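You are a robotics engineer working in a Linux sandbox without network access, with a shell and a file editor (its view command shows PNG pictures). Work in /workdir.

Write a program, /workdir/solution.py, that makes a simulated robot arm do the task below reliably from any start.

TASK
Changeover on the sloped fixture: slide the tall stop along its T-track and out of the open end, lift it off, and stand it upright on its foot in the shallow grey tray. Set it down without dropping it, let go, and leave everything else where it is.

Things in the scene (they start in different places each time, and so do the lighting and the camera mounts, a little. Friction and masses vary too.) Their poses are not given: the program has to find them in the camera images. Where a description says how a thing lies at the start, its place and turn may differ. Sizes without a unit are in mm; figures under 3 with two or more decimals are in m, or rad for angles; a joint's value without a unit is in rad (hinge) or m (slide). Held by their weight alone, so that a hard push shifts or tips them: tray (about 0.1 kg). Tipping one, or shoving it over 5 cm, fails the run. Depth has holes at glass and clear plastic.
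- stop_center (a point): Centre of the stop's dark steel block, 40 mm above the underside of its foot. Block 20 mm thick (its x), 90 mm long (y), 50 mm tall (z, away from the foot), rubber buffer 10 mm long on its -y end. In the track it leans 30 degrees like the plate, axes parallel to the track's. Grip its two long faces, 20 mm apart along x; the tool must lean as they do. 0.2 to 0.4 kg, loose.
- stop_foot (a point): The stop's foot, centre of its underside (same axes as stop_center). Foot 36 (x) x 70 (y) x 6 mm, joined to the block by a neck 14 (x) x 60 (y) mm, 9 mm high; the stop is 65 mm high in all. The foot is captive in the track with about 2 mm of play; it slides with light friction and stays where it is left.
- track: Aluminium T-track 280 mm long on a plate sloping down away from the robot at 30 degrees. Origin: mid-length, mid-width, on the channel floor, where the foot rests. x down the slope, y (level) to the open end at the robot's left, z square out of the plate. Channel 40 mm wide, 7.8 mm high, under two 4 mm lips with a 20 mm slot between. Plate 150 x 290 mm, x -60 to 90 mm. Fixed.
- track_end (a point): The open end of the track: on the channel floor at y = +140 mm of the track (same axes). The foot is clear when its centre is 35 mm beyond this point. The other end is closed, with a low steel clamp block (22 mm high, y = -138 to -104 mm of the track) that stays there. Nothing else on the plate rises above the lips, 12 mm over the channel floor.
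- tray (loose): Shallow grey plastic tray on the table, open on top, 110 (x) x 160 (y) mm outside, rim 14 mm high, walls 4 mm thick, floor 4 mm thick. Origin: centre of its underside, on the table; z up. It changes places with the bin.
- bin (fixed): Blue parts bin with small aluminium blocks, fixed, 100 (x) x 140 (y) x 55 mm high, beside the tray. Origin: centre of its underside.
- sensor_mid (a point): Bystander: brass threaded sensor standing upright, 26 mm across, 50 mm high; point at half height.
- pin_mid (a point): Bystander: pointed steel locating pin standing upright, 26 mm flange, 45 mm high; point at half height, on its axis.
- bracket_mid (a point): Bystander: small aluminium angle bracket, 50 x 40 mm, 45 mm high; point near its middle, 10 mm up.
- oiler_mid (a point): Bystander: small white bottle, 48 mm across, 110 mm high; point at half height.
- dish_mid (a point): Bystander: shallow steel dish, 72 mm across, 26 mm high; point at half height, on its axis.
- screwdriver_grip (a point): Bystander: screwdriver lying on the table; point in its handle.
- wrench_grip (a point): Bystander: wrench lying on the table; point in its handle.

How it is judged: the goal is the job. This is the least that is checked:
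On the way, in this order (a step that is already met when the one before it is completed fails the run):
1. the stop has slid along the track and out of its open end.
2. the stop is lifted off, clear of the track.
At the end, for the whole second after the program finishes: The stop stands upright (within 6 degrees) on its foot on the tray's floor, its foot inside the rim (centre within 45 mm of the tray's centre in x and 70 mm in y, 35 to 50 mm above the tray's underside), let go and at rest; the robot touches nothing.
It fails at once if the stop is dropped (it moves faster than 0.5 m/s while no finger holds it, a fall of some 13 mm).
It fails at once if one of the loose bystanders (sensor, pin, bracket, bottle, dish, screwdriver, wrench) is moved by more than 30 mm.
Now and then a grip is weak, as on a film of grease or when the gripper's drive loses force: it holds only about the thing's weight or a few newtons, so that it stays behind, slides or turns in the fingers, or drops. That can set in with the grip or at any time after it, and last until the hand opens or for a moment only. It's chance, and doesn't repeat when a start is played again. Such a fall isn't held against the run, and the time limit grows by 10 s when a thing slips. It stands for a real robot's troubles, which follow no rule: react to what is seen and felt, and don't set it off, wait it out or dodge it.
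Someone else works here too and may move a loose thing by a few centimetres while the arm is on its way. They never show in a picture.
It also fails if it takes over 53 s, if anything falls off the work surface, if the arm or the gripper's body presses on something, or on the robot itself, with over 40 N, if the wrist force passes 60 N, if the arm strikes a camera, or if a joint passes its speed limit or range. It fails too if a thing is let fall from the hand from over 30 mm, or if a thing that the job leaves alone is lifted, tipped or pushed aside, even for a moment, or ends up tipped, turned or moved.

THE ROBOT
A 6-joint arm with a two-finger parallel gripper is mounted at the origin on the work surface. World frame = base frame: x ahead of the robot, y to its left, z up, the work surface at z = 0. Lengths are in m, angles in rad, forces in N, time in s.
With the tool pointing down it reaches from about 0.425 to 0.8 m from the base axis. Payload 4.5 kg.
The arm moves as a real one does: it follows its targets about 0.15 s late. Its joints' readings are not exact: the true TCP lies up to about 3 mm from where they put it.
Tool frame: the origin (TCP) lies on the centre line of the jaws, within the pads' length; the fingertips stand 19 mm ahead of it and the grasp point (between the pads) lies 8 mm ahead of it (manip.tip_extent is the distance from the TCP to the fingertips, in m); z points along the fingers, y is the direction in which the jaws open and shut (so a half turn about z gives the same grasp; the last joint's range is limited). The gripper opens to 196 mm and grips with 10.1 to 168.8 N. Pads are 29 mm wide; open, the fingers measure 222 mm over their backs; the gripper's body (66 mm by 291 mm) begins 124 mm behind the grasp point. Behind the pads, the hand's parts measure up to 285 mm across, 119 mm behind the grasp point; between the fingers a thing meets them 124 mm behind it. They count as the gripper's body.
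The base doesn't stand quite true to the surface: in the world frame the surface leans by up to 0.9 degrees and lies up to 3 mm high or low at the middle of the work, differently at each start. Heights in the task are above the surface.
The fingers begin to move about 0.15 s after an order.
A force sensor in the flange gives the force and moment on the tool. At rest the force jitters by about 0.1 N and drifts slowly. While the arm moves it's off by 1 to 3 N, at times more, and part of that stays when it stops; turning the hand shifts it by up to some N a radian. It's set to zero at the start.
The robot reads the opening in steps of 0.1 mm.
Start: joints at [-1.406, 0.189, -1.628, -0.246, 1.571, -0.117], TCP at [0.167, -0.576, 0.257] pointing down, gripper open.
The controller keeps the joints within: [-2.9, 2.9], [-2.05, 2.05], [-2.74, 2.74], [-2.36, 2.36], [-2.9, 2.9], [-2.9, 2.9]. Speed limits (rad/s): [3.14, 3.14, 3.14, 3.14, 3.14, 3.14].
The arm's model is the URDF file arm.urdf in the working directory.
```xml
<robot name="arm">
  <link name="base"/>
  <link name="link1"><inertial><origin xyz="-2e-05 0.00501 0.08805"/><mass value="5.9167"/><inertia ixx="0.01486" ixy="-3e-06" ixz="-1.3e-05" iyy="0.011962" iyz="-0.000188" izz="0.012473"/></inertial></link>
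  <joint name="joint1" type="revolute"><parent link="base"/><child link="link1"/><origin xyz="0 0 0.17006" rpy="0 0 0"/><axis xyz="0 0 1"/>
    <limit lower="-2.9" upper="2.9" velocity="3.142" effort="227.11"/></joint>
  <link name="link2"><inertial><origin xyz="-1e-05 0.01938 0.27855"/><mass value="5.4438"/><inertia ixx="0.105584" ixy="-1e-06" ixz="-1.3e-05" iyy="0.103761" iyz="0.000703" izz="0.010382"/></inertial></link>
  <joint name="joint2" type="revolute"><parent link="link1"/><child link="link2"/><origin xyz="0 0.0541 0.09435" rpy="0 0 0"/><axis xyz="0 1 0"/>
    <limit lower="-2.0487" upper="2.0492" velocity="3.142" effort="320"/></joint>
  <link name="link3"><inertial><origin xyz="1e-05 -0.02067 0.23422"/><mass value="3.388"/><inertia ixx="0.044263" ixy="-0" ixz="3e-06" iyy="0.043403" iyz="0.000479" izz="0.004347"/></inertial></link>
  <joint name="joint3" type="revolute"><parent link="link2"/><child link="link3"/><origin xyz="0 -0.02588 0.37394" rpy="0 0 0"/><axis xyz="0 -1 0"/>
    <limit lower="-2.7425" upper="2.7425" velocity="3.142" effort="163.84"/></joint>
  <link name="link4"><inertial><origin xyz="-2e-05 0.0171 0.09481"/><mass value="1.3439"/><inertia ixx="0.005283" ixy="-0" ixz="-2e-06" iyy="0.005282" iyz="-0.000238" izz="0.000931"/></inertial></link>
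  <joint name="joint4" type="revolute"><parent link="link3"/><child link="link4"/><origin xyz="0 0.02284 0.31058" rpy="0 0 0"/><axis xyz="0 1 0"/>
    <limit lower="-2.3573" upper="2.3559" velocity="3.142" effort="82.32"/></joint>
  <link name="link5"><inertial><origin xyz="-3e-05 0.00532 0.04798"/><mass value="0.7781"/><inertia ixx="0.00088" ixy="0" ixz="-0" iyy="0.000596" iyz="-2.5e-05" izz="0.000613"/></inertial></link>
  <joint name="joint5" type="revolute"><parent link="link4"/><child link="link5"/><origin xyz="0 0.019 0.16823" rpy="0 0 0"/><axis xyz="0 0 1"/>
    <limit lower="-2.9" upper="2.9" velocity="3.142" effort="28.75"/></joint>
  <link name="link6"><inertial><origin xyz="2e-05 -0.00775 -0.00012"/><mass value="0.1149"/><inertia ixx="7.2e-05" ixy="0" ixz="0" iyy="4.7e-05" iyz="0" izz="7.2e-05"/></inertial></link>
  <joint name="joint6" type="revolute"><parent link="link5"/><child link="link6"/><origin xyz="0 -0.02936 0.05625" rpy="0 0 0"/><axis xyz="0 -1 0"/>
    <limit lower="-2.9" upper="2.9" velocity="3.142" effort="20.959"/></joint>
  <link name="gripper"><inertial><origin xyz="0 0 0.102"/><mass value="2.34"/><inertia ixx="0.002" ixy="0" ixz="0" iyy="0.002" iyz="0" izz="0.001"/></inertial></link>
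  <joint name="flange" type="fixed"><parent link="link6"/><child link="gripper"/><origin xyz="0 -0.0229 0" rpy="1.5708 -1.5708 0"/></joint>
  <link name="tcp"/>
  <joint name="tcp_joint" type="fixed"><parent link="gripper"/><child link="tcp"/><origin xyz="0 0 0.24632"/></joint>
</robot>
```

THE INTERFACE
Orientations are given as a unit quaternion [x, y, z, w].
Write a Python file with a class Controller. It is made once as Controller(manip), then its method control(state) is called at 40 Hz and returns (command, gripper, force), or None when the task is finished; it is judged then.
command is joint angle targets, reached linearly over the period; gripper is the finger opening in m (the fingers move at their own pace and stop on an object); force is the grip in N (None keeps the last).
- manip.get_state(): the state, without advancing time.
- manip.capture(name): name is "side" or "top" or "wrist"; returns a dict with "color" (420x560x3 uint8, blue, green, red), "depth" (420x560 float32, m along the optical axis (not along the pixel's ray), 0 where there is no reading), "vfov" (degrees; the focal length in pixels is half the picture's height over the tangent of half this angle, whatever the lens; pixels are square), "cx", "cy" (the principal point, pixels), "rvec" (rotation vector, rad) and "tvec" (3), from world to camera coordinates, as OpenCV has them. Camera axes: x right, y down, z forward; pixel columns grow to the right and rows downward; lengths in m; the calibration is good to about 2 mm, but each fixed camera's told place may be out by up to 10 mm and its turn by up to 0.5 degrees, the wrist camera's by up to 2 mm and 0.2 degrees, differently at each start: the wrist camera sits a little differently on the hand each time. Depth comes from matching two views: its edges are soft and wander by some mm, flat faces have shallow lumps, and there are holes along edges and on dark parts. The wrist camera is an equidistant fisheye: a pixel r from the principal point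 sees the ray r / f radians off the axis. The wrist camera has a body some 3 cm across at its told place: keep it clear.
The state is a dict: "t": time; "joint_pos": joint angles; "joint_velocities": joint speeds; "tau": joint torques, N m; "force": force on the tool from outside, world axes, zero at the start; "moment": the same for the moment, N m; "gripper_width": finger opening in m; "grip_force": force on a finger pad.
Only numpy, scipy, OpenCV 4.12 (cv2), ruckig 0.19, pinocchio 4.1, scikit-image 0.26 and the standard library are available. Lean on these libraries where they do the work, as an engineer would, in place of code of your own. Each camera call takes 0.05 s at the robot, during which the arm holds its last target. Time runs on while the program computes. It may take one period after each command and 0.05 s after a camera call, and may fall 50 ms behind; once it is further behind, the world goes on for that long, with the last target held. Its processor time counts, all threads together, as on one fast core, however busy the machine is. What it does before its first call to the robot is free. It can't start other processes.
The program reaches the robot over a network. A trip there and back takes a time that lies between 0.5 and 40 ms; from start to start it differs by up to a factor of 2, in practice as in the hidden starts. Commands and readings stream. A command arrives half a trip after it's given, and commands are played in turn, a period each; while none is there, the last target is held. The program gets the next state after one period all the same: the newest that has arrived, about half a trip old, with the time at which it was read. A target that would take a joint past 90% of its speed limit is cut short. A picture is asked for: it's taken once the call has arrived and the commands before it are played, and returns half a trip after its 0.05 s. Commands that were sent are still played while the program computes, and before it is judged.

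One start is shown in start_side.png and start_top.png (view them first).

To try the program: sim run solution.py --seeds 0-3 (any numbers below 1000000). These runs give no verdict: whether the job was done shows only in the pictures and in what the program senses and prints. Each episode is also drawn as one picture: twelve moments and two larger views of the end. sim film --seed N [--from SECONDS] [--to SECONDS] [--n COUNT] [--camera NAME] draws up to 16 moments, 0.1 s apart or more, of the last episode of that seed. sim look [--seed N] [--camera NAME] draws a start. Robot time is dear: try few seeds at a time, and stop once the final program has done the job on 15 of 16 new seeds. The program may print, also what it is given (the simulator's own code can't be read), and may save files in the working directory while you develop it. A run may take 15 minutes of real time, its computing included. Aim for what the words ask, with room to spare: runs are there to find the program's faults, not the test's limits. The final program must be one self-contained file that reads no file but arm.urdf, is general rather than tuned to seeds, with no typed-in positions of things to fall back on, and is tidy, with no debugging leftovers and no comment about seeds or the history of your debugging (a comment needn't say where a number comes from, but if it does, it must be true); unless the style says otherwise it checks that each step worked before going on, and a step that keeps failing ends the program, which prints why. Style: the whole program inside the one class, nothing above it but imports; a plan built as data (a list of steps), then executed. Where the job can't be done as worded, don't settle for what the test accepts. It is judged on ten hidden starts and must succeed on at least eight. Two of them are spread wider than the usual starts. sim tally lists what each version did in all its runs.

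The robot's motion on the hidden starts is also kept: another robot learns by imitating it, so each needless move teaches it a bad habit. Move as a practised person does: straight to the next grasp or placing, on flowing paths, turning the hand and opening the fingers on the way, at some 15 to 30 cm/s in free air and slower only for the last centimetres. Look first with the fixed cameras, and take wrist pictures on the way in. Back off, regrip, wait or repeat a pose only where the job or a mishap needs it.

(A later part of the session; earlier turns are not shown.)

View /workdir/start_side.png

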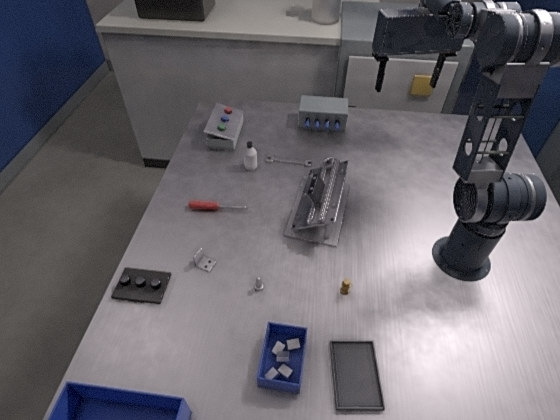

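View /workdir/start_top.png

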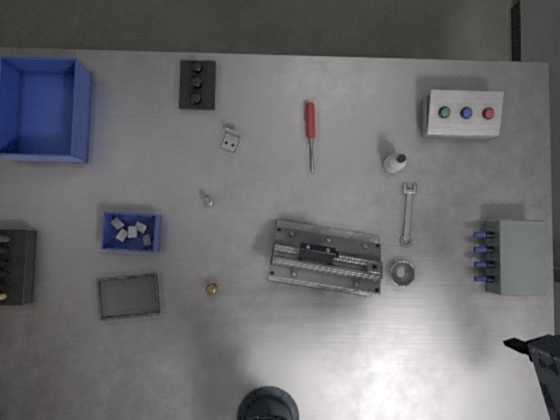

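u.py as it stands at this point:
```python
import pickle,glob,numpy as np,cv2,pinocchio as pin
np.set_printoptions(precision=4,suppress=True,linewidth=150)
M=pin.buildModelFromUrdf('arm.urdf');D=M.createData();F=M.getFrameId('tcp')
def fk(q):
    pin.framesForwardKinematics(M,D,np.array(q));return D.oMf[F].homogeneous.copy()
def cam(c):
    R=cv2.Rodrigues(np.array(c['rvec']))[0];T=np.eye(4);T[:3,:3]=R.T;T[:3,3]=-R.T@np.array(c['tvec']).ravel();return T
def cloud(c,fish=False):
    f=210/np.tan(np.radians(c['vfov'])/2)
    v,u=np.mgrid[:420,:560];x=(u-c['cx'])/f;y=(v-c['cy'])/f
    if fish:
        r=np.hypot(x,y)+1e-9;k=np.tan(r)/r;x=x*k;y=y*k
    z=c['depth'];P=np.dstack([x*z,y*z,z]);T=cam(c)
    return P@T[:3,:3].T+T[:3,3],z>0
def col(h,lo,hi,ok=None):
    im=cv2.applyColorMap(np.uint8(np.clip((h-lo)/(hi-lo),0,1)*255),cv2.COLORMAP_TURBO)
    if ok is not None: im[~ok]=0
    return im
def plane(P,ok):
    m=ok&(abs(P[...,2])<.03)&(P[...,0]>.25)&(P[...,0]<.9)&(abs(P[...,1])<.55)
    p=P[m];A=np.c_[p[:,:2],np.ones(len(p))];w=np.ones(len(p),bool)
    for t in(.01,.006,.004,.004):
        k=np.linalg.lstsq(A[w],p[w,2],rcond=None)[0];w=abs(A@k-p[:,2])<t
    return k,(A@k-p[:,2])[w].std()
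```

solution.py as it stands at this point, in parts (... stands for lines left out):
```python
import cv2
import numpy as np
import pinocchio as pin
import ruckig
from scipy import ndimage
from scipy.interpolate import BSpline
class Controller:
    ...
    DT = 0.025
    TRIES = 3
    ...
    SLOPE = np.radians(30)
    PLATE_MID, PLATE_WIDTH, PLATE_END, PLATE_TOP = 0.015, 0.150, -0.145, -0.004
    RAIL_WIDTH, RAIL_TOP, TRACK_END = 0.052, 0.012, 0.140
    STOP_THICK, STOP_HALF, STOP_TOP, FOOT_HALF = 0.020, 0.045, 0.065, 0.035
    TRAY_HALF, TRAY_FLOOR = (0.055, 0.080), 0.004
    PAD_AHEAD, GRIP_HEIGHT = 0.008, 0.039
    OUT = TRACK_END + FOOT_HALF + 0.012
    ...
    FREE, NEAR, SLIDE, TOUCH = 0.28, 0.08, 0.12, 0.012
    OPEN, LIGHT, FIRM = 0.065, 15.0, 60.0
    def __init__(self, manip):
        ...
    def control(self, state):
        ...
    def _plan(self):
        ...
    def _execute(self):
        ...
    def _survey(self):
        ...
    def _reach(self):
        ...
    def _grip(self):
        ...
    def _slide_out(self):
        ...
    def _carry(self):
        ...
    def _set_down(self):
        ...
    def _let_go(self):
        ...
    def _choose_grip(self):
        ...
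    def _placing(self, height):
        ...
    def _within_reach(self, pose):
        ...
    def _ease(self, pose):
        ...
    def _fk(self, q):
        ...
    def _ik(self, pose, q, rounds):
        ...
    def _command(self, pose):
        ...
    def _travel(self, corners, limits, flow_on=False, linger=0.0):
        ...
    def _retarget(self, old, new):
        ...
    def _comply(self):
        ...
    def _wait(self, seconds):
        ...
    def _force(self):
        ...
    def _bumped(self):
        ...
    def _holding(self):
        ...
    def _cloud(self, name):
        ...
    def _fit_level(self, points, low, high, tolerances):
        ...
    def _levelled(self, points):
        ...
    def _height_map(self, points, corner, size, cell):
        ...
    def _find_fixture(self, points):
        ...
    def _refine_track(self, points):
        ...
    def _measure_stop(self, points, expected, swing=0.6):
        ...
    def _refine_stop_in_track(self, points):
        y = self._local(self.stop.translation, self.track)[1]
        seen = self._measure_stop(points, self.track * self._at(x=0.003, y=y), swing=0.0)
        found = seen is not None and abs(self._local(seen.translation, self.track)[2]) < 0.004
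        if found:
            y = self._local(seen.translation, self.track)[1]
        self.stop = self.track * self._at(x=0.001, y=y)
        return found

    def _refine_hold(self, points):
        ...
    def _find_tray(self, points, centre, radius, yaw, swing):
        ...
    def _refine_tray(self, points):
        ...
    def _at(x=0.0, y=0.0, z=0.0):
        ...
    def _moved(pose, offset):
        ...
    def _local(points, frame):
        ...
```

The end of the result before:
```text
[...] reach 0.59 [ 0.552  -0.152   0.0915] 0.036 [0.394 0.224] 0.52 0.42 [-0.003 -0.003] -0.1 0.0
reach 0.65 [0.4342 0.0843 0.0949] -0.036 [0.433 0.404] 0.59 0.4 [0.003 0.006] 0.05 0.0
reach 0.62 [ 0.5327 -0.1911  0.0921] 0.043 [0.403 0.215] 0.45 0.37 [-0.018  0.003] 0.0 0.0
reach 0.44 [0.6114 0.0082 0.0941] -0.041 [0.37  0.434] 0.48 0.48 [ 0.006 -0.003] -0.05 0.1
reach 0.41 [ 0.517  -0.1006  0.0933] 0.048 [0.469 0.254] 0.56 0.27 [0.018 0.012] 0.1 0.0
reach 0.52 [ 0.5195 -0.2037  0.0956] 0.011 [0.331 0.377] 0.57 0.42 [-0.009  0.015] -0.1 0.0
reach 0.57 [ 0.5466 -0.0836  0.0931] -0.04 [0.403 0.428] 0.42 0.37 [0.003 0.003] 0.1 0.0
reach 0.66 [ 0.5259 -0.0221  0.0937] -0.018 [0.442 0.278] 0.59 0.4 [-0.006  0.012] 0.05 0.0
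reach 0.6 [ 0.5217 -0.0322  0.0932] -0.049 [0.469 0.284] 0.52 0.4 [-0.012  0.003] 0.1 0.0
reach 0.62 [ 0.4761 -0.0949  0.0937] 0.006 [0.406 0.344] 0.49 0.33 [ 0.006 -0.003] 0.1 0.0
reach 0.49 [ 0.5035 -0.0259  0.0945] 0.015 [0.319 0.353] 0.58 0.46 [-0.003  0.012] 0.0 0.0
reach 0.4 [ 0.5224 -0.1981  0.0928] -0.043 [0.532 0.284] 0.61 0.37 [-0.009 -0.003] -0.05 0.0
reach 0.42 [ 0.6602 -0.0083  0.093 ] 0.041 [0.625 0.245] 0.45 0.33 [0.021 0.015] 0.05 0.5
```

```bash
cd /workdir; cat > devtail.py <<'E'

import pickle, time, os
_Base = Controller
class _Spy:
    def __init__(s, m, c): s.m=m; s.c=c; s.tip_extent=m.tip_extent
    def get_state(s): return s.m.get_state()
    def capture(s, n):
        r=s.m.capture(n); c=s.c
        c.shots.append(dict(name=n,shot=r,t=c.state['t'],step=getattr(c,'step',''),state=c.state,**{k:(getattr(c,k).homogeneous.copy() if getattr(c,k,None) is not None else None) for k in ('track','stop','tray','hold')})); return r
class Controller(_Base):
    def __init__(s, m):
        s.shots=[]; s.log=[]; s.last=None; s.fn='logs/%d.pkl'%time.time_ns()
        super().__init__(_Spy(m,s))
    def P(s,*a):
        with np.printoptions(precision=1,suppress=True,linewidth=200): print('  %.2f'%s.state['t'],*a)
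    def d(s,a,b):
        e=a.actInv(b); return e.translation*1e3, np.degrees(pin.log3(e.rotation))
    def _refine_track(s,p):
        a=s.track; r=super()._refine_track(p); s.P('track',*s.d(a,s.track),len(s.track_fits)); return r
    def _refine_hold(s,p,*x,**k):
        a=s.hold; r=super()._refine_hold(p,*x,**k); s.P('hold',r,*s.d(a.inverse(),s.hold.inverse())); return r
    def _refine_tray(s,p,*x):
        a=s.tray; r=super()._refine_tray(p,*x); s.P('tray',r,*s.d(a,s.tray)); return r
    def _refine_stop_in_track(s,p):
        a=s.stop; r=super()._refine_stop_in_track(p); s.P('stop',r,s.d(a,s.stop)[0]); return r
    def control(s, st):
        t=time.process_time(); r=super().control(st); t=time.process_time()-t
        if s.step!=s.last: s.P('>',s.step); s.last=s.step
        s.log.append(dict(st,step=s.step,cmd=s.pose.homogeneous.copy(),cpu=t,op=s.opening,gf=s.grip_force))
        if r is None:
            s.P('end',s.fn); pickle.dump(dict(log=s.log,shots=s.shots,track=s.track.homogeneous),open(s.fn,'wb'))
        return r
E
mkdir -p logs; cat > go.sh <<'E'
cat solution.py devtail.py > dev.py; sim run dev.py --seeds $1
E
sh go.sh 0-2
```

```text
seed 0: ran (12.85 s, 0.21 s of it while the program computed)
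  peaks (forces smoothed over 0.04 s; joint_speed as a share of its limit): {'wrist_N': 7.2, 'joint_speed': 0.29}
  printed:
      0.00 > survey
      0.07 > reach
      2.87 track [ 1.8  5.8 -0.8] [ 0.2 -0.2  0.9] 1
      2.87 stop True [ 2.3 -4.3 -0.7]
      3.25 track [ 0.  -0.4 -0.1] [-0.  -0.  -0.2] 2
      3.25 stop True [ 0.1  0.4 -0.1]
      4.17 > grip
      4.70 track [-0.2 -0.1 -0.1] [-0.  0.  0.] 3
      4.70 hold True [-0.  -0.6 -0.4] [-0.1 -0.  -0. ]
      4.70 > slide out
      5.71 hold True [-0.   0.   0.1] [-0. -0. -0.]
      6.23 > carry
      7.83 hold True [-0.  -0.2 -0.1] [ 0.1 -0.  -0. ]
      7.83 tray True [5.5 3.9 7.7] [ 0.7 -0.1  0. ]
      8.34 hold True [-0.   0.3  0.1] [-0.1 -0.  -0. ]
      8.34 tray True [ 0.4 -3.  -0.3] [-0.  0. -0.]
      9.37 > set down
      10.24 > let go
    Done: the stop stands in the tray.
      11.49 end logs/1799220905282039176.pkl
seed 1: ran (13.86 s, 0.41 s of it while the program computed)
  peaks (forces smoothed over 0.04 s; joint_speed as a share of its limit): {'wrist_N': 18.35, 'joint_speed': 0.37}
  printed:
      0.00 > survey
      0.07 > reach
      3.49 track [11.9 -4.3  0.4] [-0.1  0.4  0.4] 1
      3.49 stop True [ 13.  -15.9   0.4]
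      3.87 track [ 0.   0.3 -0.1] [-0.   0.  -0.1] 2
      3.87 stop True [ 0.   1.1 -0.1]
      4.80 > grip
      5.33 track [-0.2 -0.2 -0. ] [-0. -0.  0.] 3
      5.33 hold True [-0.  -0.4  0.7] [ 0.1 -0.  -0. ]
      5.33 > slide out
      6.72 hold True [-0.  -3.2  0.2] [-0.4 -0.  -0. ]
      7.25 > carry
      8.85 hold True [-0.  -0.1 -0.1] [ 0. -0. -0.]
      8.85 tray True [6.  9.  1.6] [ 0.2  0.6 -0. ]
      9.35 hold True [-0.   0.1  0.1] [-0. -0. -0.]
      9.35 tray True [-0.  -3.   0.1] [0. 0. 0.]
      10.46 > set down
      11.26 > let go
    Done: the stop stands in the tray.
      12.51 end logs/1799220905271477536.pkl
seed 2: ran (13.14 s, 0.27 s of it while the program computed)
  peaks (forces smoothed over 0.04 s; joint_speed as a share of its limit): {'wrist_N': 7.79, 'joint_speed': 0.63}; upsets: ['tray was moved 19 mm at 6.6 s']
  printed:
      0.00 > survey
      0.07 > reach
      3.62 track [-4.7  2.4 -7.3] [ 1.4 -0.1 -1.3] 1
      3.62 stop True [-3.4  1.3 -6.9]
      4.00 track [-0.2  0.4 -0.1] [-0. -0.  0.] 2
      4.00 stop True [-0.2 -0.  -0.1]
      4.93 > grip
      5.46 track [-0.2 -0.  -0. ] [-0.  0.  0.] 3
      5.46 hold True [-0.  -1.4 -0.2] [-0. -0. -0.]
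      5.46 > slide out
      6.61 hold True [-0.   0.6  0.1] [-0.3 -0.  -0. ]
      7.13 > carry
      8.11 hold True [-0.  -0.2 -0. ] [ 0.2 -0.  -0. ]
      8.11 tray True [  7.5 -14.3   2.6] [ 0.8 -0.1 -0. ]
      8.64 hold True [-0.  -0.1  0. ] [-0.1 -0.  -0. ]
      8.64 tray True [-0. -0. -0.] [ 0.  0. -0.]
      9.64 > set down
      10.54 > let go
    Done: the stop stands in the tray.
      11.79 end logs/1799220905343021338.pkl
seed 0 drawn, picture: /workdir/pics/film_29_0.png
seed 1 drawn, picture: /workdir/pics/film_29_1.png
seed 2 drawn, picture: /workdir/pics/film_29_2.png
3 run
```

View /workdir/pics/film_29_1.png

```bash
cd /workdir; cat > pl.py <<'E'
from u import *
import sys
def plot(f):
    d=pickle.load(open(f,'rb'));L=d['log'];t=np.array([l['t'] for l in L]);T=d['track']
    P=np.array([fk(l['joint_pos'])[:3,3] for l in L]);C=np.array([l['cmd'][:3,3] for l in L])
    v=np.r_[0,np.linalg.norm(np.diff(P,axis=0),axis=1)/np.maximum(np.diff(t),1e-3)]
    Fo=np.array([l['force'] for l in L])@T[:3,:3]
    W=1700;im=np.full((420,W,3),255,'u1');X=lambda t_:(t_/t[-1]*(W-10))
    def ln(y,y0,k,c): cv2.polylines(im,[np.int32(np.c_[X(t),y0-y*k])],False,c,1,cv2.LINE_AA)
    for y in (120,280,410): cv2.line(im,(0,y),(W,y),(180,180,180))
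    for y in (120-100,280-50,280+50): cv2.line(im,(0,y),(W,y),(230,230,230))
    ln(v,120,100/.3,(0,0,0));ln(P[:,2],120,100/.3,(0,160,255))
    for i,c in enumerate([(0,0,255),(0,160,0),(255,0,0)]): ln(Fo[:,i],280,5,c)
    ln(np.array([l['grip_force'] for l in L]),410,1,(200,0,200));ln(np.array([l['gripper_width'] for l in L]),410,1000,(100,100,0))
    for i in range(1,len(L)):
        if L[i]['step']!=L[i-1]['step']: x=int(X(t[i]));cv2.line(im,(x,0),(x,420),(150,150,150));cv2.putText(im,L[i]['step']+' %.1f'%t[i],(x,12),0,.45,(0,0,0))
    print([(round(l['t'],2),round(l['cpu'],3)) for l in L if l['cpu']>.03])
    return im
cv2.imwrite('a.png',np.vstack([plot(f) for f in sys.argv[1:]]))
E
python3 pl.py logs/*
```

View /workdir/a.png

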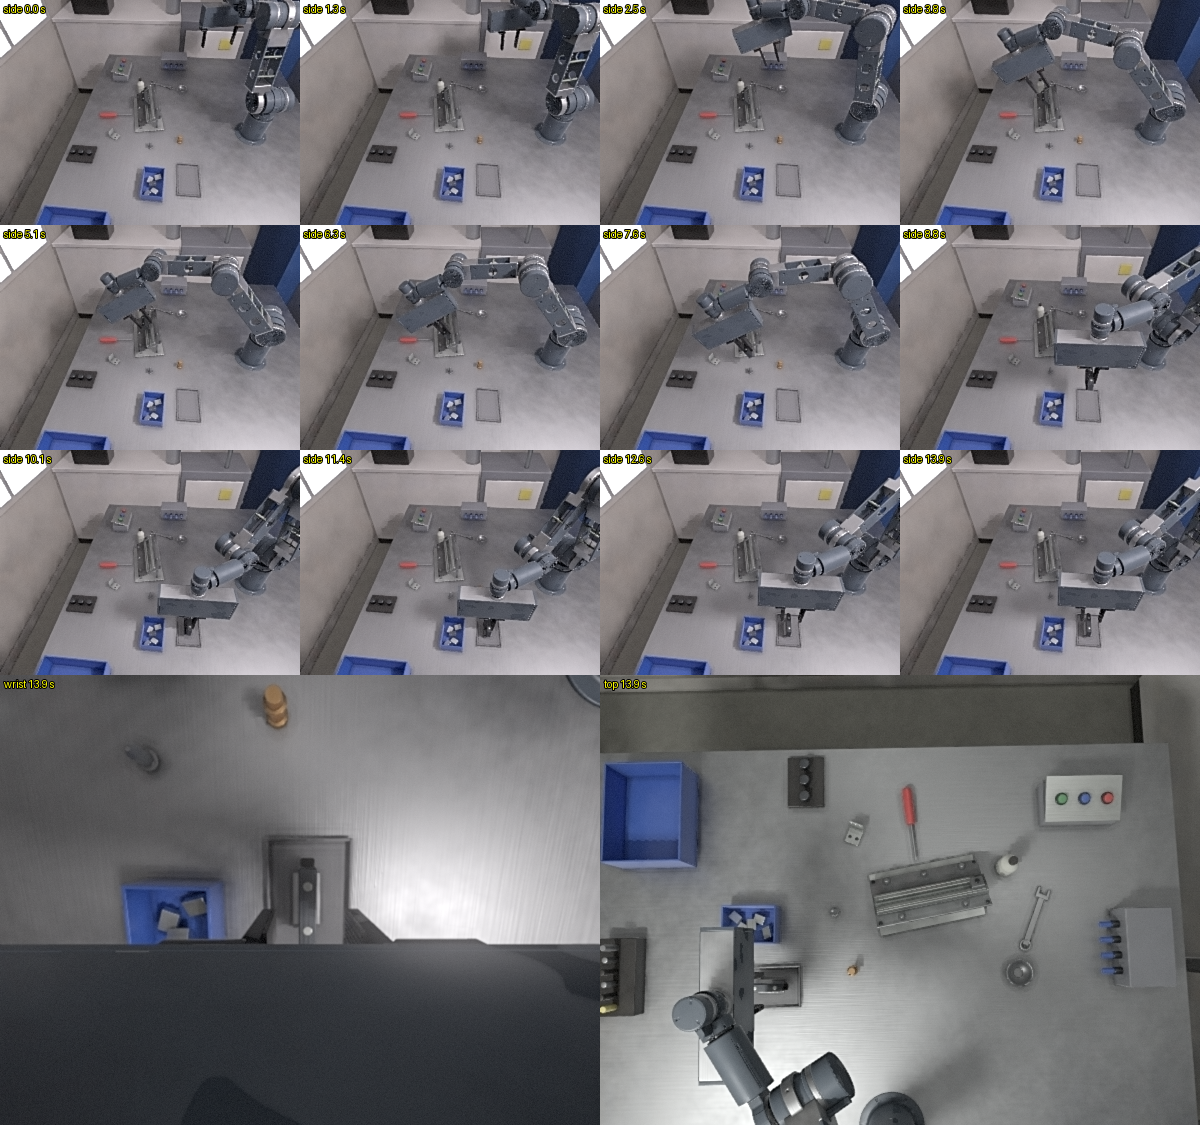

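```text
[(0.0, 0.071), (0.07, 0.616), (3.49, 0.065), (3.87, 0.049), (5.33, 0.044), (6.72, 0.042), (8.85, 0.087), (9.35, 0.077), (12.51, 0.04)]
[(0.0, 0.085), (0.07, 0.51), (2.87, 0.053), (3.25, 0.045), (4.7, 0.053), (5.71, 0.035), (7.83, 0.088), (8.34, 0.09), (11.49, 0.057)]
[(0.0, 0.096), (0.07, 0.668), (3.62, 0.051), (4.0, 0.048), (5.46, 0.066), (6.61, 0.055), (8.11, 0.084), (8.64, 0.06), (11.79, 0.036)]
```

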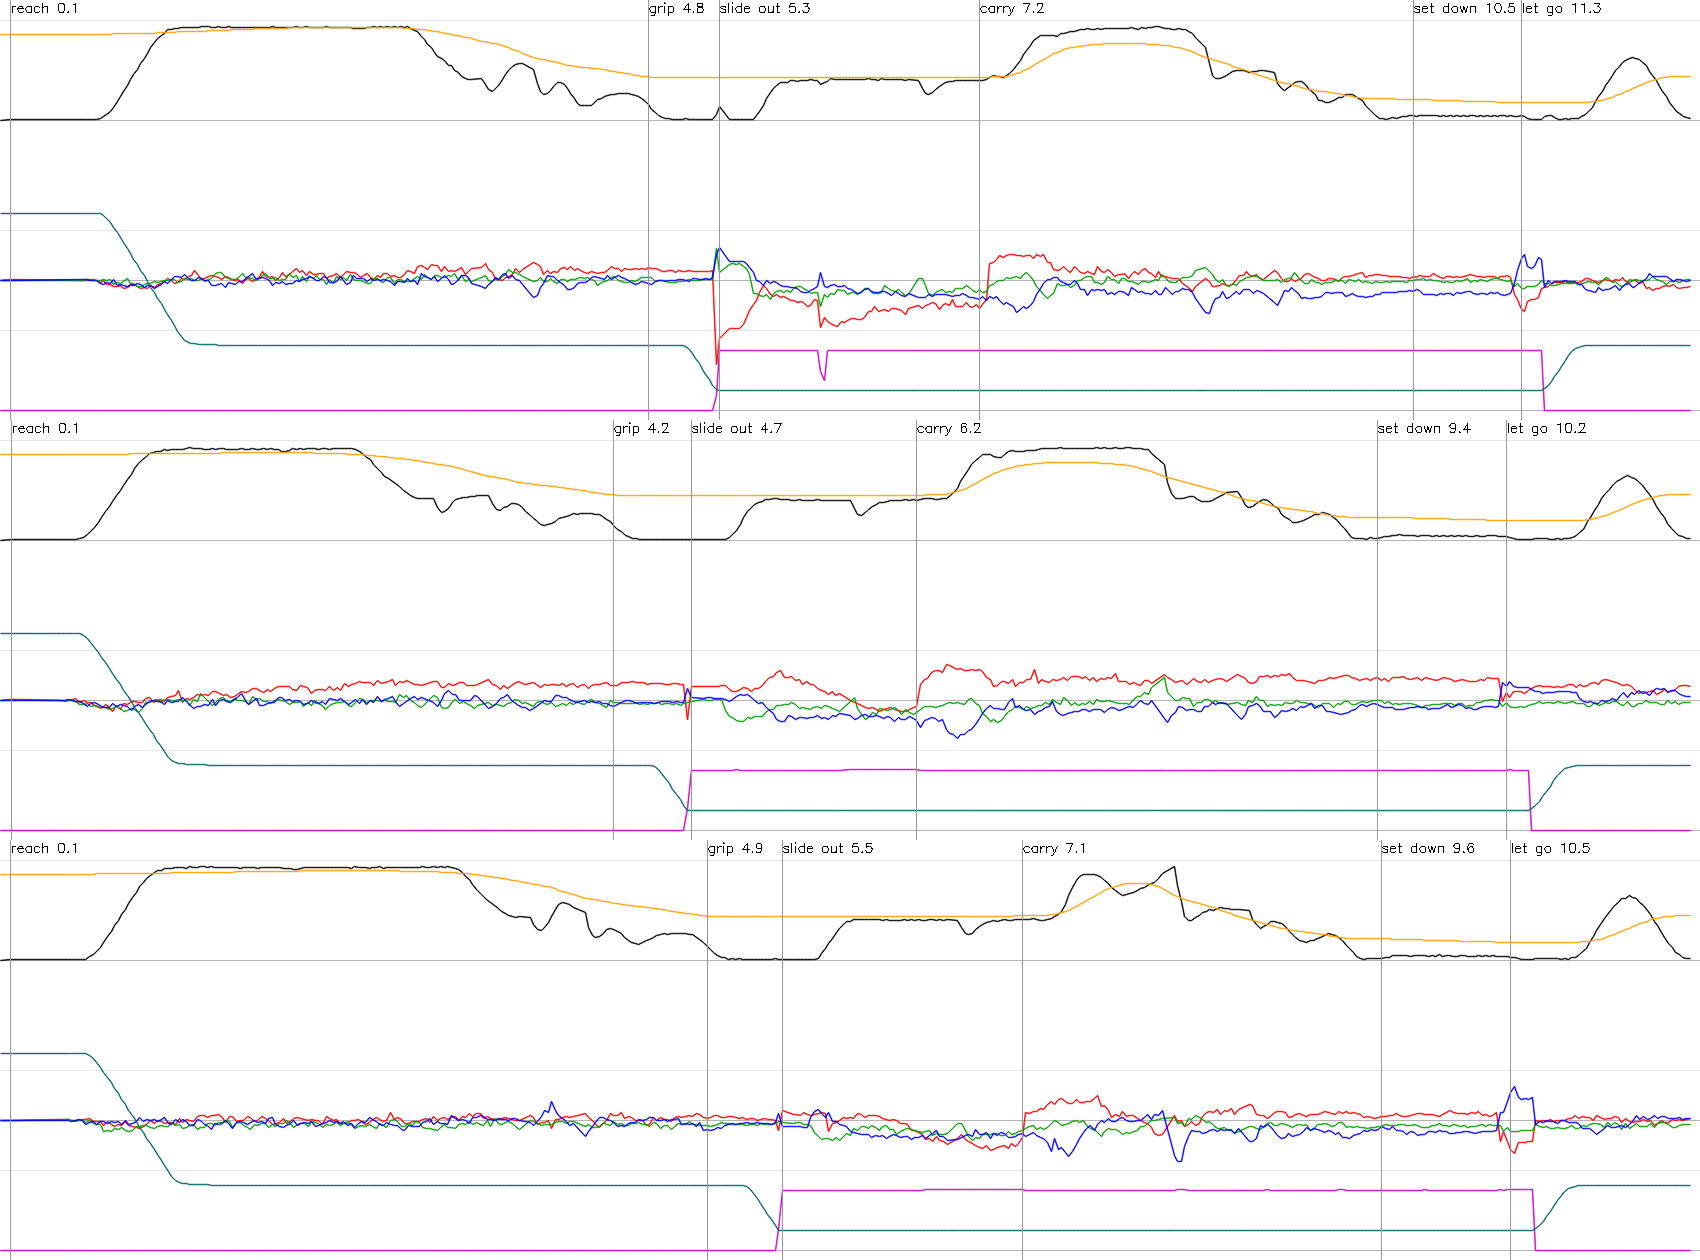

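```bash
cd /workdir; sed -i 's/self._at(x=0.001, y=y)/self._at(y=y)/' solution.py; sh go.sh 3-14 > o.txt; grep -vE 'track \[|> (survey|reach|grip|slide|carry|set|let)|printed|drawn' o.txt
```

```text
seed 3: ran (12.98 s, 0.22 s of it while the program computed)
  peaks (forces smoothed over 0.04 s; joint_speed as a share of its limit): {'wrist_N': 6.9, 'joint_speed': 0.31}; upsets: ['tray was moved 25 mm at 5.9 s']
      3.12 stop True [ 8.3  5.2 -4.4]
      3.51 stop True [-0.2  0.9  0.1]
      4.96 hold True [-0.  -0.4  0.7] [ 0.1 -0.  -0. ]
      6.34 hold True [-0.  -0.4 -0.1] [-0.1 -0.  -0. ]
      8.07 hold True [-0.   0.4  0.1] [-0. -0. -0.]
      8.07 tray True [-12.   24.   -0.6] [ 0.5 -1.  -0. ]
      8.60 hold True [-0.  -0.3 -0. ] [ 0.2 -0.  -0. ]
      8.60 tray True [0.  0.  0.2] [-0.  0. -0.]
    Done: the stop stands in the tray.
      11.62 end logs/1799220961625811574.pkl
seed 4: ran (13.99 s, 0.22 s of it while the program computed)
  peaks (forces smoothed over 0.04 s; joint_speed as a share of its limit): {'wrist_N': 6.32, 'joint_speed': 0.62}
      3.45 stop True [6.6 0.3 2.1]
      3.80 stop True [-0.  -0.1 -0.2]
      5.25 hold True [-0.  -0.4 -0.2] [ 0.3 -0.  -0. ]
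      6.68 hold True [-0.  -0.4 -0.1] [-0. -0. -0.]
      8.98 hold True [-0.  -0.1  0. ] [-0.3 -0.  -0. ]
      8.98 tray True [3.  6.  2.6] [0.1 0.4 0. ]
      9.51 hold True [-0.   0.4  0. ] [-0.1 -0.  -0. ]
      9.51 tray True [ 0. -0. -0.] [0. 0. 0.]
    Done: the stop stands in the tray.
      12.63 end logs/1799220961570116027.pkl
seed 5: ran (13.7 s, 0.2 s of it while the program computed)
  peaks (forces smoothed over 0.04 s; joint_speed as a share of its limit): {'wrist_N': 8.38, 'joint_speed': 0.39}
      3.36 stop True [ 5.4 -2.  -5.2]
      3.73 stop True [-0.4  0.5 -0. ]
      5.18 hold True [-0.  -1.2  0.2] [-0.1 -0.  -0. ]
      6.62 hold True [-0.   0.2  0.1] [ 0.1 -0.  -0. ]
      8.74 hold True [-0.  -0.2 -0.2] [ 0. -0. -0.]
      8.74 tray True [ 3.3 -2.7  2.7] [ 0.9  0.1 -0. ]
      9.27 hold True [-0.   0.2  0.1] [-0. -0. -0.]
      9.27 tray True [-0.   0.   0.2] [0. 0. 0.]
    Done: the stop stands in the tray.
      12.35 end logs/1799220961712269070.pkl
seed 6: ran (13.44 s, 0.18 s of it while the program computed)
  peaks (forces smoothed over 0.04 s; joint_speed as a share of its limit): {'wrist_N': 7.65, 'joint_speed': 0.4}
      3.57 stop True [5.  1.8 2.7]
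      3.95 stop True [-0.2  0.4 -0.1]
      5.40 hold True [ 0.  -0.2  0.2] [-0.2 -0.  -0. ]
      6.62 hold True [-0.  -0.7 -0.1] [ 0.1 -0.  -0. ]
      8.48 hold True [-0.  -0.2  0.1] [-0. -0. -0.]
      8.48 tray True [-0.3 -3.   4.8] [ 0.5  0.4 -0. ]
      9.01 hold True [-0.   0.  -0.1] [ 0.1 -0.  -0. ]
      9.01 tray True [-0.3 -3.   0.1] [0. 0. 0.]
    Done: the stop stands in the tray.
      12.09 end logs/1799220961567366076.pkl
seed 7: ran (13.09 s, 0.18 s of it while the program computed)
  peaks (forces smoothed over 0.04 s; joint_speed as a share of its limit): {'wrist_N': 7.36, 'joint_speed': 0.42}
      3.12 stop True [ 2.9  0.2 -0.6]
      3.49 stop True [-0.4  0.6 -0.1]
      4.95 hold True [ 0.  -0.4 -0.5] [ 0. -0. -0.]
      5.97 hold True [-0.  -0.1 -0.1] [ 0.2 -0.  -0. ]
      7.97 hold True [-0.   0.1  0.1] [-0.2 -0.  -0. ]
      7.97 tray True [3.  0.1 5.7] [ 1.  -0.4  0. ]
      8.51 hold True [-0.  -0.4  0. ] [-0.1 -0.  -0. ]
      8.51 tray True [-0.  -0.  -0.2] [ 0.   0.  -2.9]
    Done: the stop stands in the tray.
      11.73 end logs/1799220988537911124.pkl
seed 8: ran (13.34 s, 0.23 s of it while the program computed)
  peaks (forces smoothed over 0.04 s; joint_speed as a share of its limit): {'wrist_N': 7.2, 'joint_speed': 0.44}; upsets: ['tray was moved 16 mm at 7.3 s']
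      3.44 stop True [ 7.2  6.3 -1.3]
      3.83 stop True [-0.1  3.3 -0.1]
      5.28 hold True [-0.   0.1  0.2] [ 0.1 -0.  -0. ]
      6.67 hold True [-0.  -0.8 -0. ] [ 0.1 -0.  -0. ]
      8.26 hold True [-0.   0.2 -0. ] [-0.2 -0.  -0. ]
      8.26 tray True [16.6 27.9 -0.3] [ 0.1  0.3 -2.9]
      8.76 hold True [-0.  -0.5 -0.1] [ 0. -0. -0.]
      8.76 tray True [-3.  -0.3 -0.1] [-0.   0.   2.9]
    Done: the stop stands in the tray.
      11.99 end logs/1799220988740617463.pkl
seed 9: ran (13.31 s, 0.17 s of it while the program computed)
  peaks (forces smoothed over 0.04 s; joint_speed as a share of its limit): {'wrist_N': 6.95, 'joint_speed': 0.36}; upsets: ['tray was moved 22 mm at 8.3 s']
      3.56 stop True [-7.5 -0.8 -8.1]
      3.94 stop True [-0.2 -0.   0. ]
      5.39 hold True [ 0.  -0.4 -0.3] [-0.1 -0.  -0. ]
      6.39 hold True [0.  0.3 0.1] [-0.1 -0.  -0. ]
      8.35 hold True [-0. -0.  0.] [-0. -0. -0.]
      8.35 tray True [-16.4 -16.7  -1. ] [-0.3  0.5 -2.9]
      8.88 hold True [-0.  -0.4 -0.1] [ 0.1 -0.  -0. ]
      8.88 tray True [ 0.4 -3.  -0.1] [-0. -0. -0.]
    Done: the stop stands in the tray.
      11.96 end logs/1799220989341139212.pkl
seed 10: ran (14.42 s, 0.27 s of it while the program computed)
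  peaks (forces smoothed over 0.04 s; joint_speed as a share of its limit): {'wrist_N': 12.75, 'joint_speed': 0.54}
      3.55 stop True [ 5.7 -0.4 -0.9]
      3.92 stop True [-0.7 -0.9 -0.2]
      5.38 hold True [0.  0.2 0.2] [ 0.2 -0.  -0. ]
      7.01 hold True [-0.  -0.5 -0.1] [ 0.2 -0.  -0. ]
      9.37 hold True [-0.   0.1  0.1] [-0.1 -0.  -0. ]
      9.37 tray True [ 6.1 -2.7  6.3] [0.5 0.5 0. ]
      9.89 hold True [-0.   0.3 -0.1] [-0.2 -0.  -0. ]
      9.89 tray True [ 3.   0.1 -0.2] [-0.  0.  0.]
    Done: the stop stands in the tray.
      13.07 end logs/1799220989976672054.pkl
seed 11: ran (13.07 s, 0.25 s of it while the program computed)
  peaks (forces smoothed over 0.04 s; joint_speed as a share of its limit): {'wrist_N': 7.96, 'joint_speed': 0.4}
      3.06 stop True [12.5  2.1  3.8]
      3.44 stop True [ 0.2  1.8 -0.1]
      4.89 hold True [-0.  -1.4 -0.9] [ 0. -0. -0.]
      5.88 hold True [-0.  -0.1 -0.1] [ 0.1 -0.  -0. ]
      7.95 hold True [-0.   0.5  0.1] [-0.2 -0.  -0. ]
      7.95 tray True [-9.   6.  -2.2] [-0.  -0.3  0. ]
      8.46 hold True [-0.  -0.6 -0. ] [ 0.2 -0.  -0. ]
      8.46 tray True [-0.   0.  -0.6] [0. 0. 0.]
    Done: the stop stands in the tray.
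      11.71 end logs/1799221016458627507.pkl
seed 12: ran (13.57 s, 0.23 s of it while the program computed)
  peaks (forces smoothed over 0.04 s; joint_speed as a share of its limit): {'wrist_N': 8.77, 'joint_speed': 0.4}
      3.36 stop True [10.2 -5.9  0.1]
      3.74 stop True [-0.2 -0.7  0.1]
      5.23 hold True [0.  0.7 0.2] [ 0.1 -0.  -0. ]
      6.79 hold True [-0.  -0.5 -0.1] [ 0.1 -0.  -0. ]
      8.43 hold True [-0.  0.  0.] [-0.1 -0.  -0. ]
      8.43 tray True [ 3.  -0.1 -1.4] [-0.2 -0.7 -2.9]
      8.94 hold True [-0.   0.  -0.1] [ 0.1 -0.  -0. ]
      8.94 tray True [-3.   0.  -0.1] [-0.  0.  0.]
    Done: the stop stands in the tray.
      12.21 end logs/1799221020477062927.pkl
seed 13: ran (12.77 s, 0.24 s of it while the program computed)
  peaks (forces smoothed over 0.04 s; joint_speed as a share of its limit): {'wrist_N': 6.67, 'joint_speed': 0.42}; upsets: ['tray was moved 32 mm at 6.1 s']
      3.27 stop True [-0.8 -5.7 -2.2]
      3.66 stop True [-0.4  0.3  0. ]
      5.11 hold True [ 0.  -0.9 -0.2] [-0. -0.  0.]
      6.08 hold True [-0.   0.4  0.1] [-0.1 -0.   0. ]
      7.79 hold True [-0.  -0.6 -0.2] [ 0. -0.  0.]
      7.79 tray True [-11.4 -23.    4.3] [ 0.4  0.4 -0. ]
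      8.32 hold True [-0.   0.4  0.1] [-0.1 -0.  -0. ]
      8.32 tray True [ 0.  -0.  -0.2] [ 0. -0.  0.]
    Done: the stop stands in the tray.
      11.43 end logs/1799221021343371359.pkl
seed 14: ran (13.48 s, 0.2 s of it while the program computed)
  peaks (forces smoothed over 0.04 s; joint_speed as a share of its limit): {'wrist_N': 6.71, 'joint_speed': 0.33}
      2.91 stop True [ 6.6 -9.1 -2. ]
      3.34 stop True [-0.2  0.3 -0.1]
      4.77 hold True [-0.  -0.3  0.3] [ 0.1 -0.  -0. ]
      6.05 hold True [-0.   0.1  0.1] [ 0.1 -0.  -0. ]
      8.53 hold True [-0.  -0.1  0.1] [-0. -0. -0.]
      8.53 tray True [-0.9  9.  -3.5] [-0.1 -0.5 -2.9]
      9.03 hold True [-0.   0.2 -0.1] [ 0.2 -0.  -0. ]
      9.03 tray True [-2.5 -3.4 -0.1] [0. 0. 0.]
    Done: the stop stands in the tray.
      12.13 end logs/1799221021305709126.pkl
12 run
```

```bash
cd /workdir; cat > t2.py <<'E'
from u import *
out=[]
for f in sorted(glob.glob('logs/*')):
    d=pickle.load(open(f,'rb'));L=d['log'];T=d['track'];Ti=np.linalg.inv(T)
    H=[s for s in d['shots'] if s['step']=='carry'][0]['hold']
    S=np.array([(Ti@fk(l['joint_pos'])@np.linalg.inv(H))[:3,3] for l in L]);Fo=np.array([l['force'] for l in L])@T[:3,:3]
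    st=np.array([l['step'] for l in L]);m=np.isin(st,['slide out','carry'])&(S[:,1]>.15)&(S[:,1]<.195)&(S[:,2]<.01)&(S[:,2]>-.01);i=np.flatnonzero(m);j=i[np.argmax(abs(Fo[i+1,0]-Fo[i,0]))]
    sl=st=='slide out';i=np.flatnonzero(st=='set down')[-1];tr=d['shots'][-1]['tray']
    print('exit',S[j:j+2,1]*1e3,'jump %.1f'%(Fo[j+1,0]-Fo[j,0]),'max z',round(S[st=='carry',2].max(),3),'Fx',Fo[sl,0][[10,-3]].round(1),'contact z',round((np.linalg.inv(tr)@fk(L[i]['joint_pos'])@np.linalg.inv(H))[2,3]*1e3,1),'min gf',round(min(l['grip_force'] for l in np.array(L)[sl][3:])))
    s=d['shots'][-1];P,ok=cloud(s['shot'],True);l=(P[ok]-s['stop'][:3,3])@s['stop'][:3,:3];out.append(l[(abs(l)<.1).all(1)])
l=np.vstack(out);im=np.zeros((700,1700,3),'u1')
a=l[abs(l[:,0])<.004];im[np.clip(np.int32(650-a[:,2]*8000),0,699),np.clip(np.int32(550+a[:,1]*8000),0,1099)]=255
a=l[(abs(l[:,1]+.051)<.002)&(abs(l[:,0])<.03)];im[np.clip(np.int32(650-a[:,2]*8000),0,699),np.int32(1400+a[:,0]*8000)]=255
im[10::80,::4]=(0,255,0);im[::4,70::80]=(0,120,0)
cv2.imwrite('a.png',im)
E
python3 t2.py
```

View /workdir/a.png

```text
exit [171.4957 174.6712] jump 7.3 max z 0.066 Fx [-2.5 -5.2] contact z 4.6 min gf 29
exit [169.8879 172.9612] jump 4.5 max z 0.098 Fx [ 1.6 -2.3] contact z 3.8 min gf 60
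exit [170.2359 173.2786] jump 4.9 max z 0.074 Fx [ 1.3 -4.8] contact z 4.0 min gf 60
exit [169.3855 172.3667] jump 1.5 max z 0.07 Fx [ 1.7 -0.2] contact z 4.4 min gf 60
exit [171.4298 174.5229] jump 7.5 max z 0.058 Fx [-2.2 -4.8] contact z 3.8 min gf 59
exit [170.5772 173.6326] jump 4.0 max z 0.147 Fx [ 2.6 -4.2] contact z 4.6 min gf 60
exit [171.4838 174.5988] jump 5.6 max z 0.068 Fx [ 5.8 -1.3] contact z 4.6 min gf 60
exit [171.4537 174.6218] jump 3.4 max z 0.062 Fx [ 3.2 -2.5] contact z 3.2 min gf 60
exit [173.1961 176.3245] jump 4.7 max z 0.122 Fx [ 1.1 -5.8] contact z 4.3 min gf 60
exit [188.7594 191.7941] jump 2.0 max z 0.077 Fx [2.3 1.9] contact z 3.9 min gf 60
exit [171.6216 174.6531] jump 4.8 max z 0.059 Fx [-8.  -5.5] contact z 4.2 min gf 59
exit [153.3962 156.4043] jump 0.8 max z 0.062 Fx [3.  3.8] contact z 2.7 min gf 60
exit [170.7981 173.7971] jump 7.9 max z 0.076 Fx [-0.7 -9.1] contact z 4.1 min gf 60
exit [170.2875 173.3852] jump 4.0 max z 0.071 Fx [ 1.3 -6.3] contact z 4.4 min gf 60
exit [191.5    194.4547] jump 2.4 max z 0.07 Fx [4.  4.8] contact z 3.8 min gf 60
```

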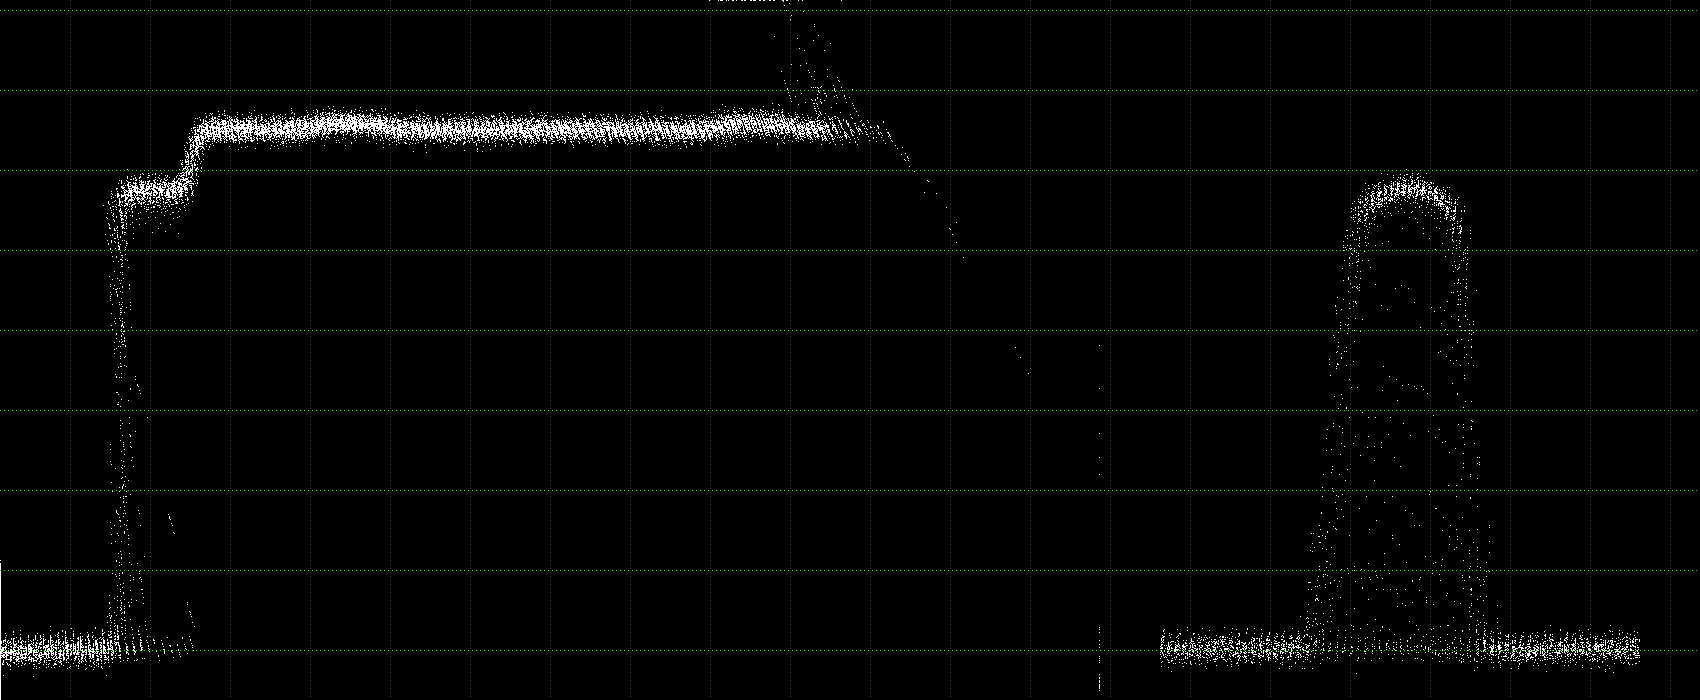

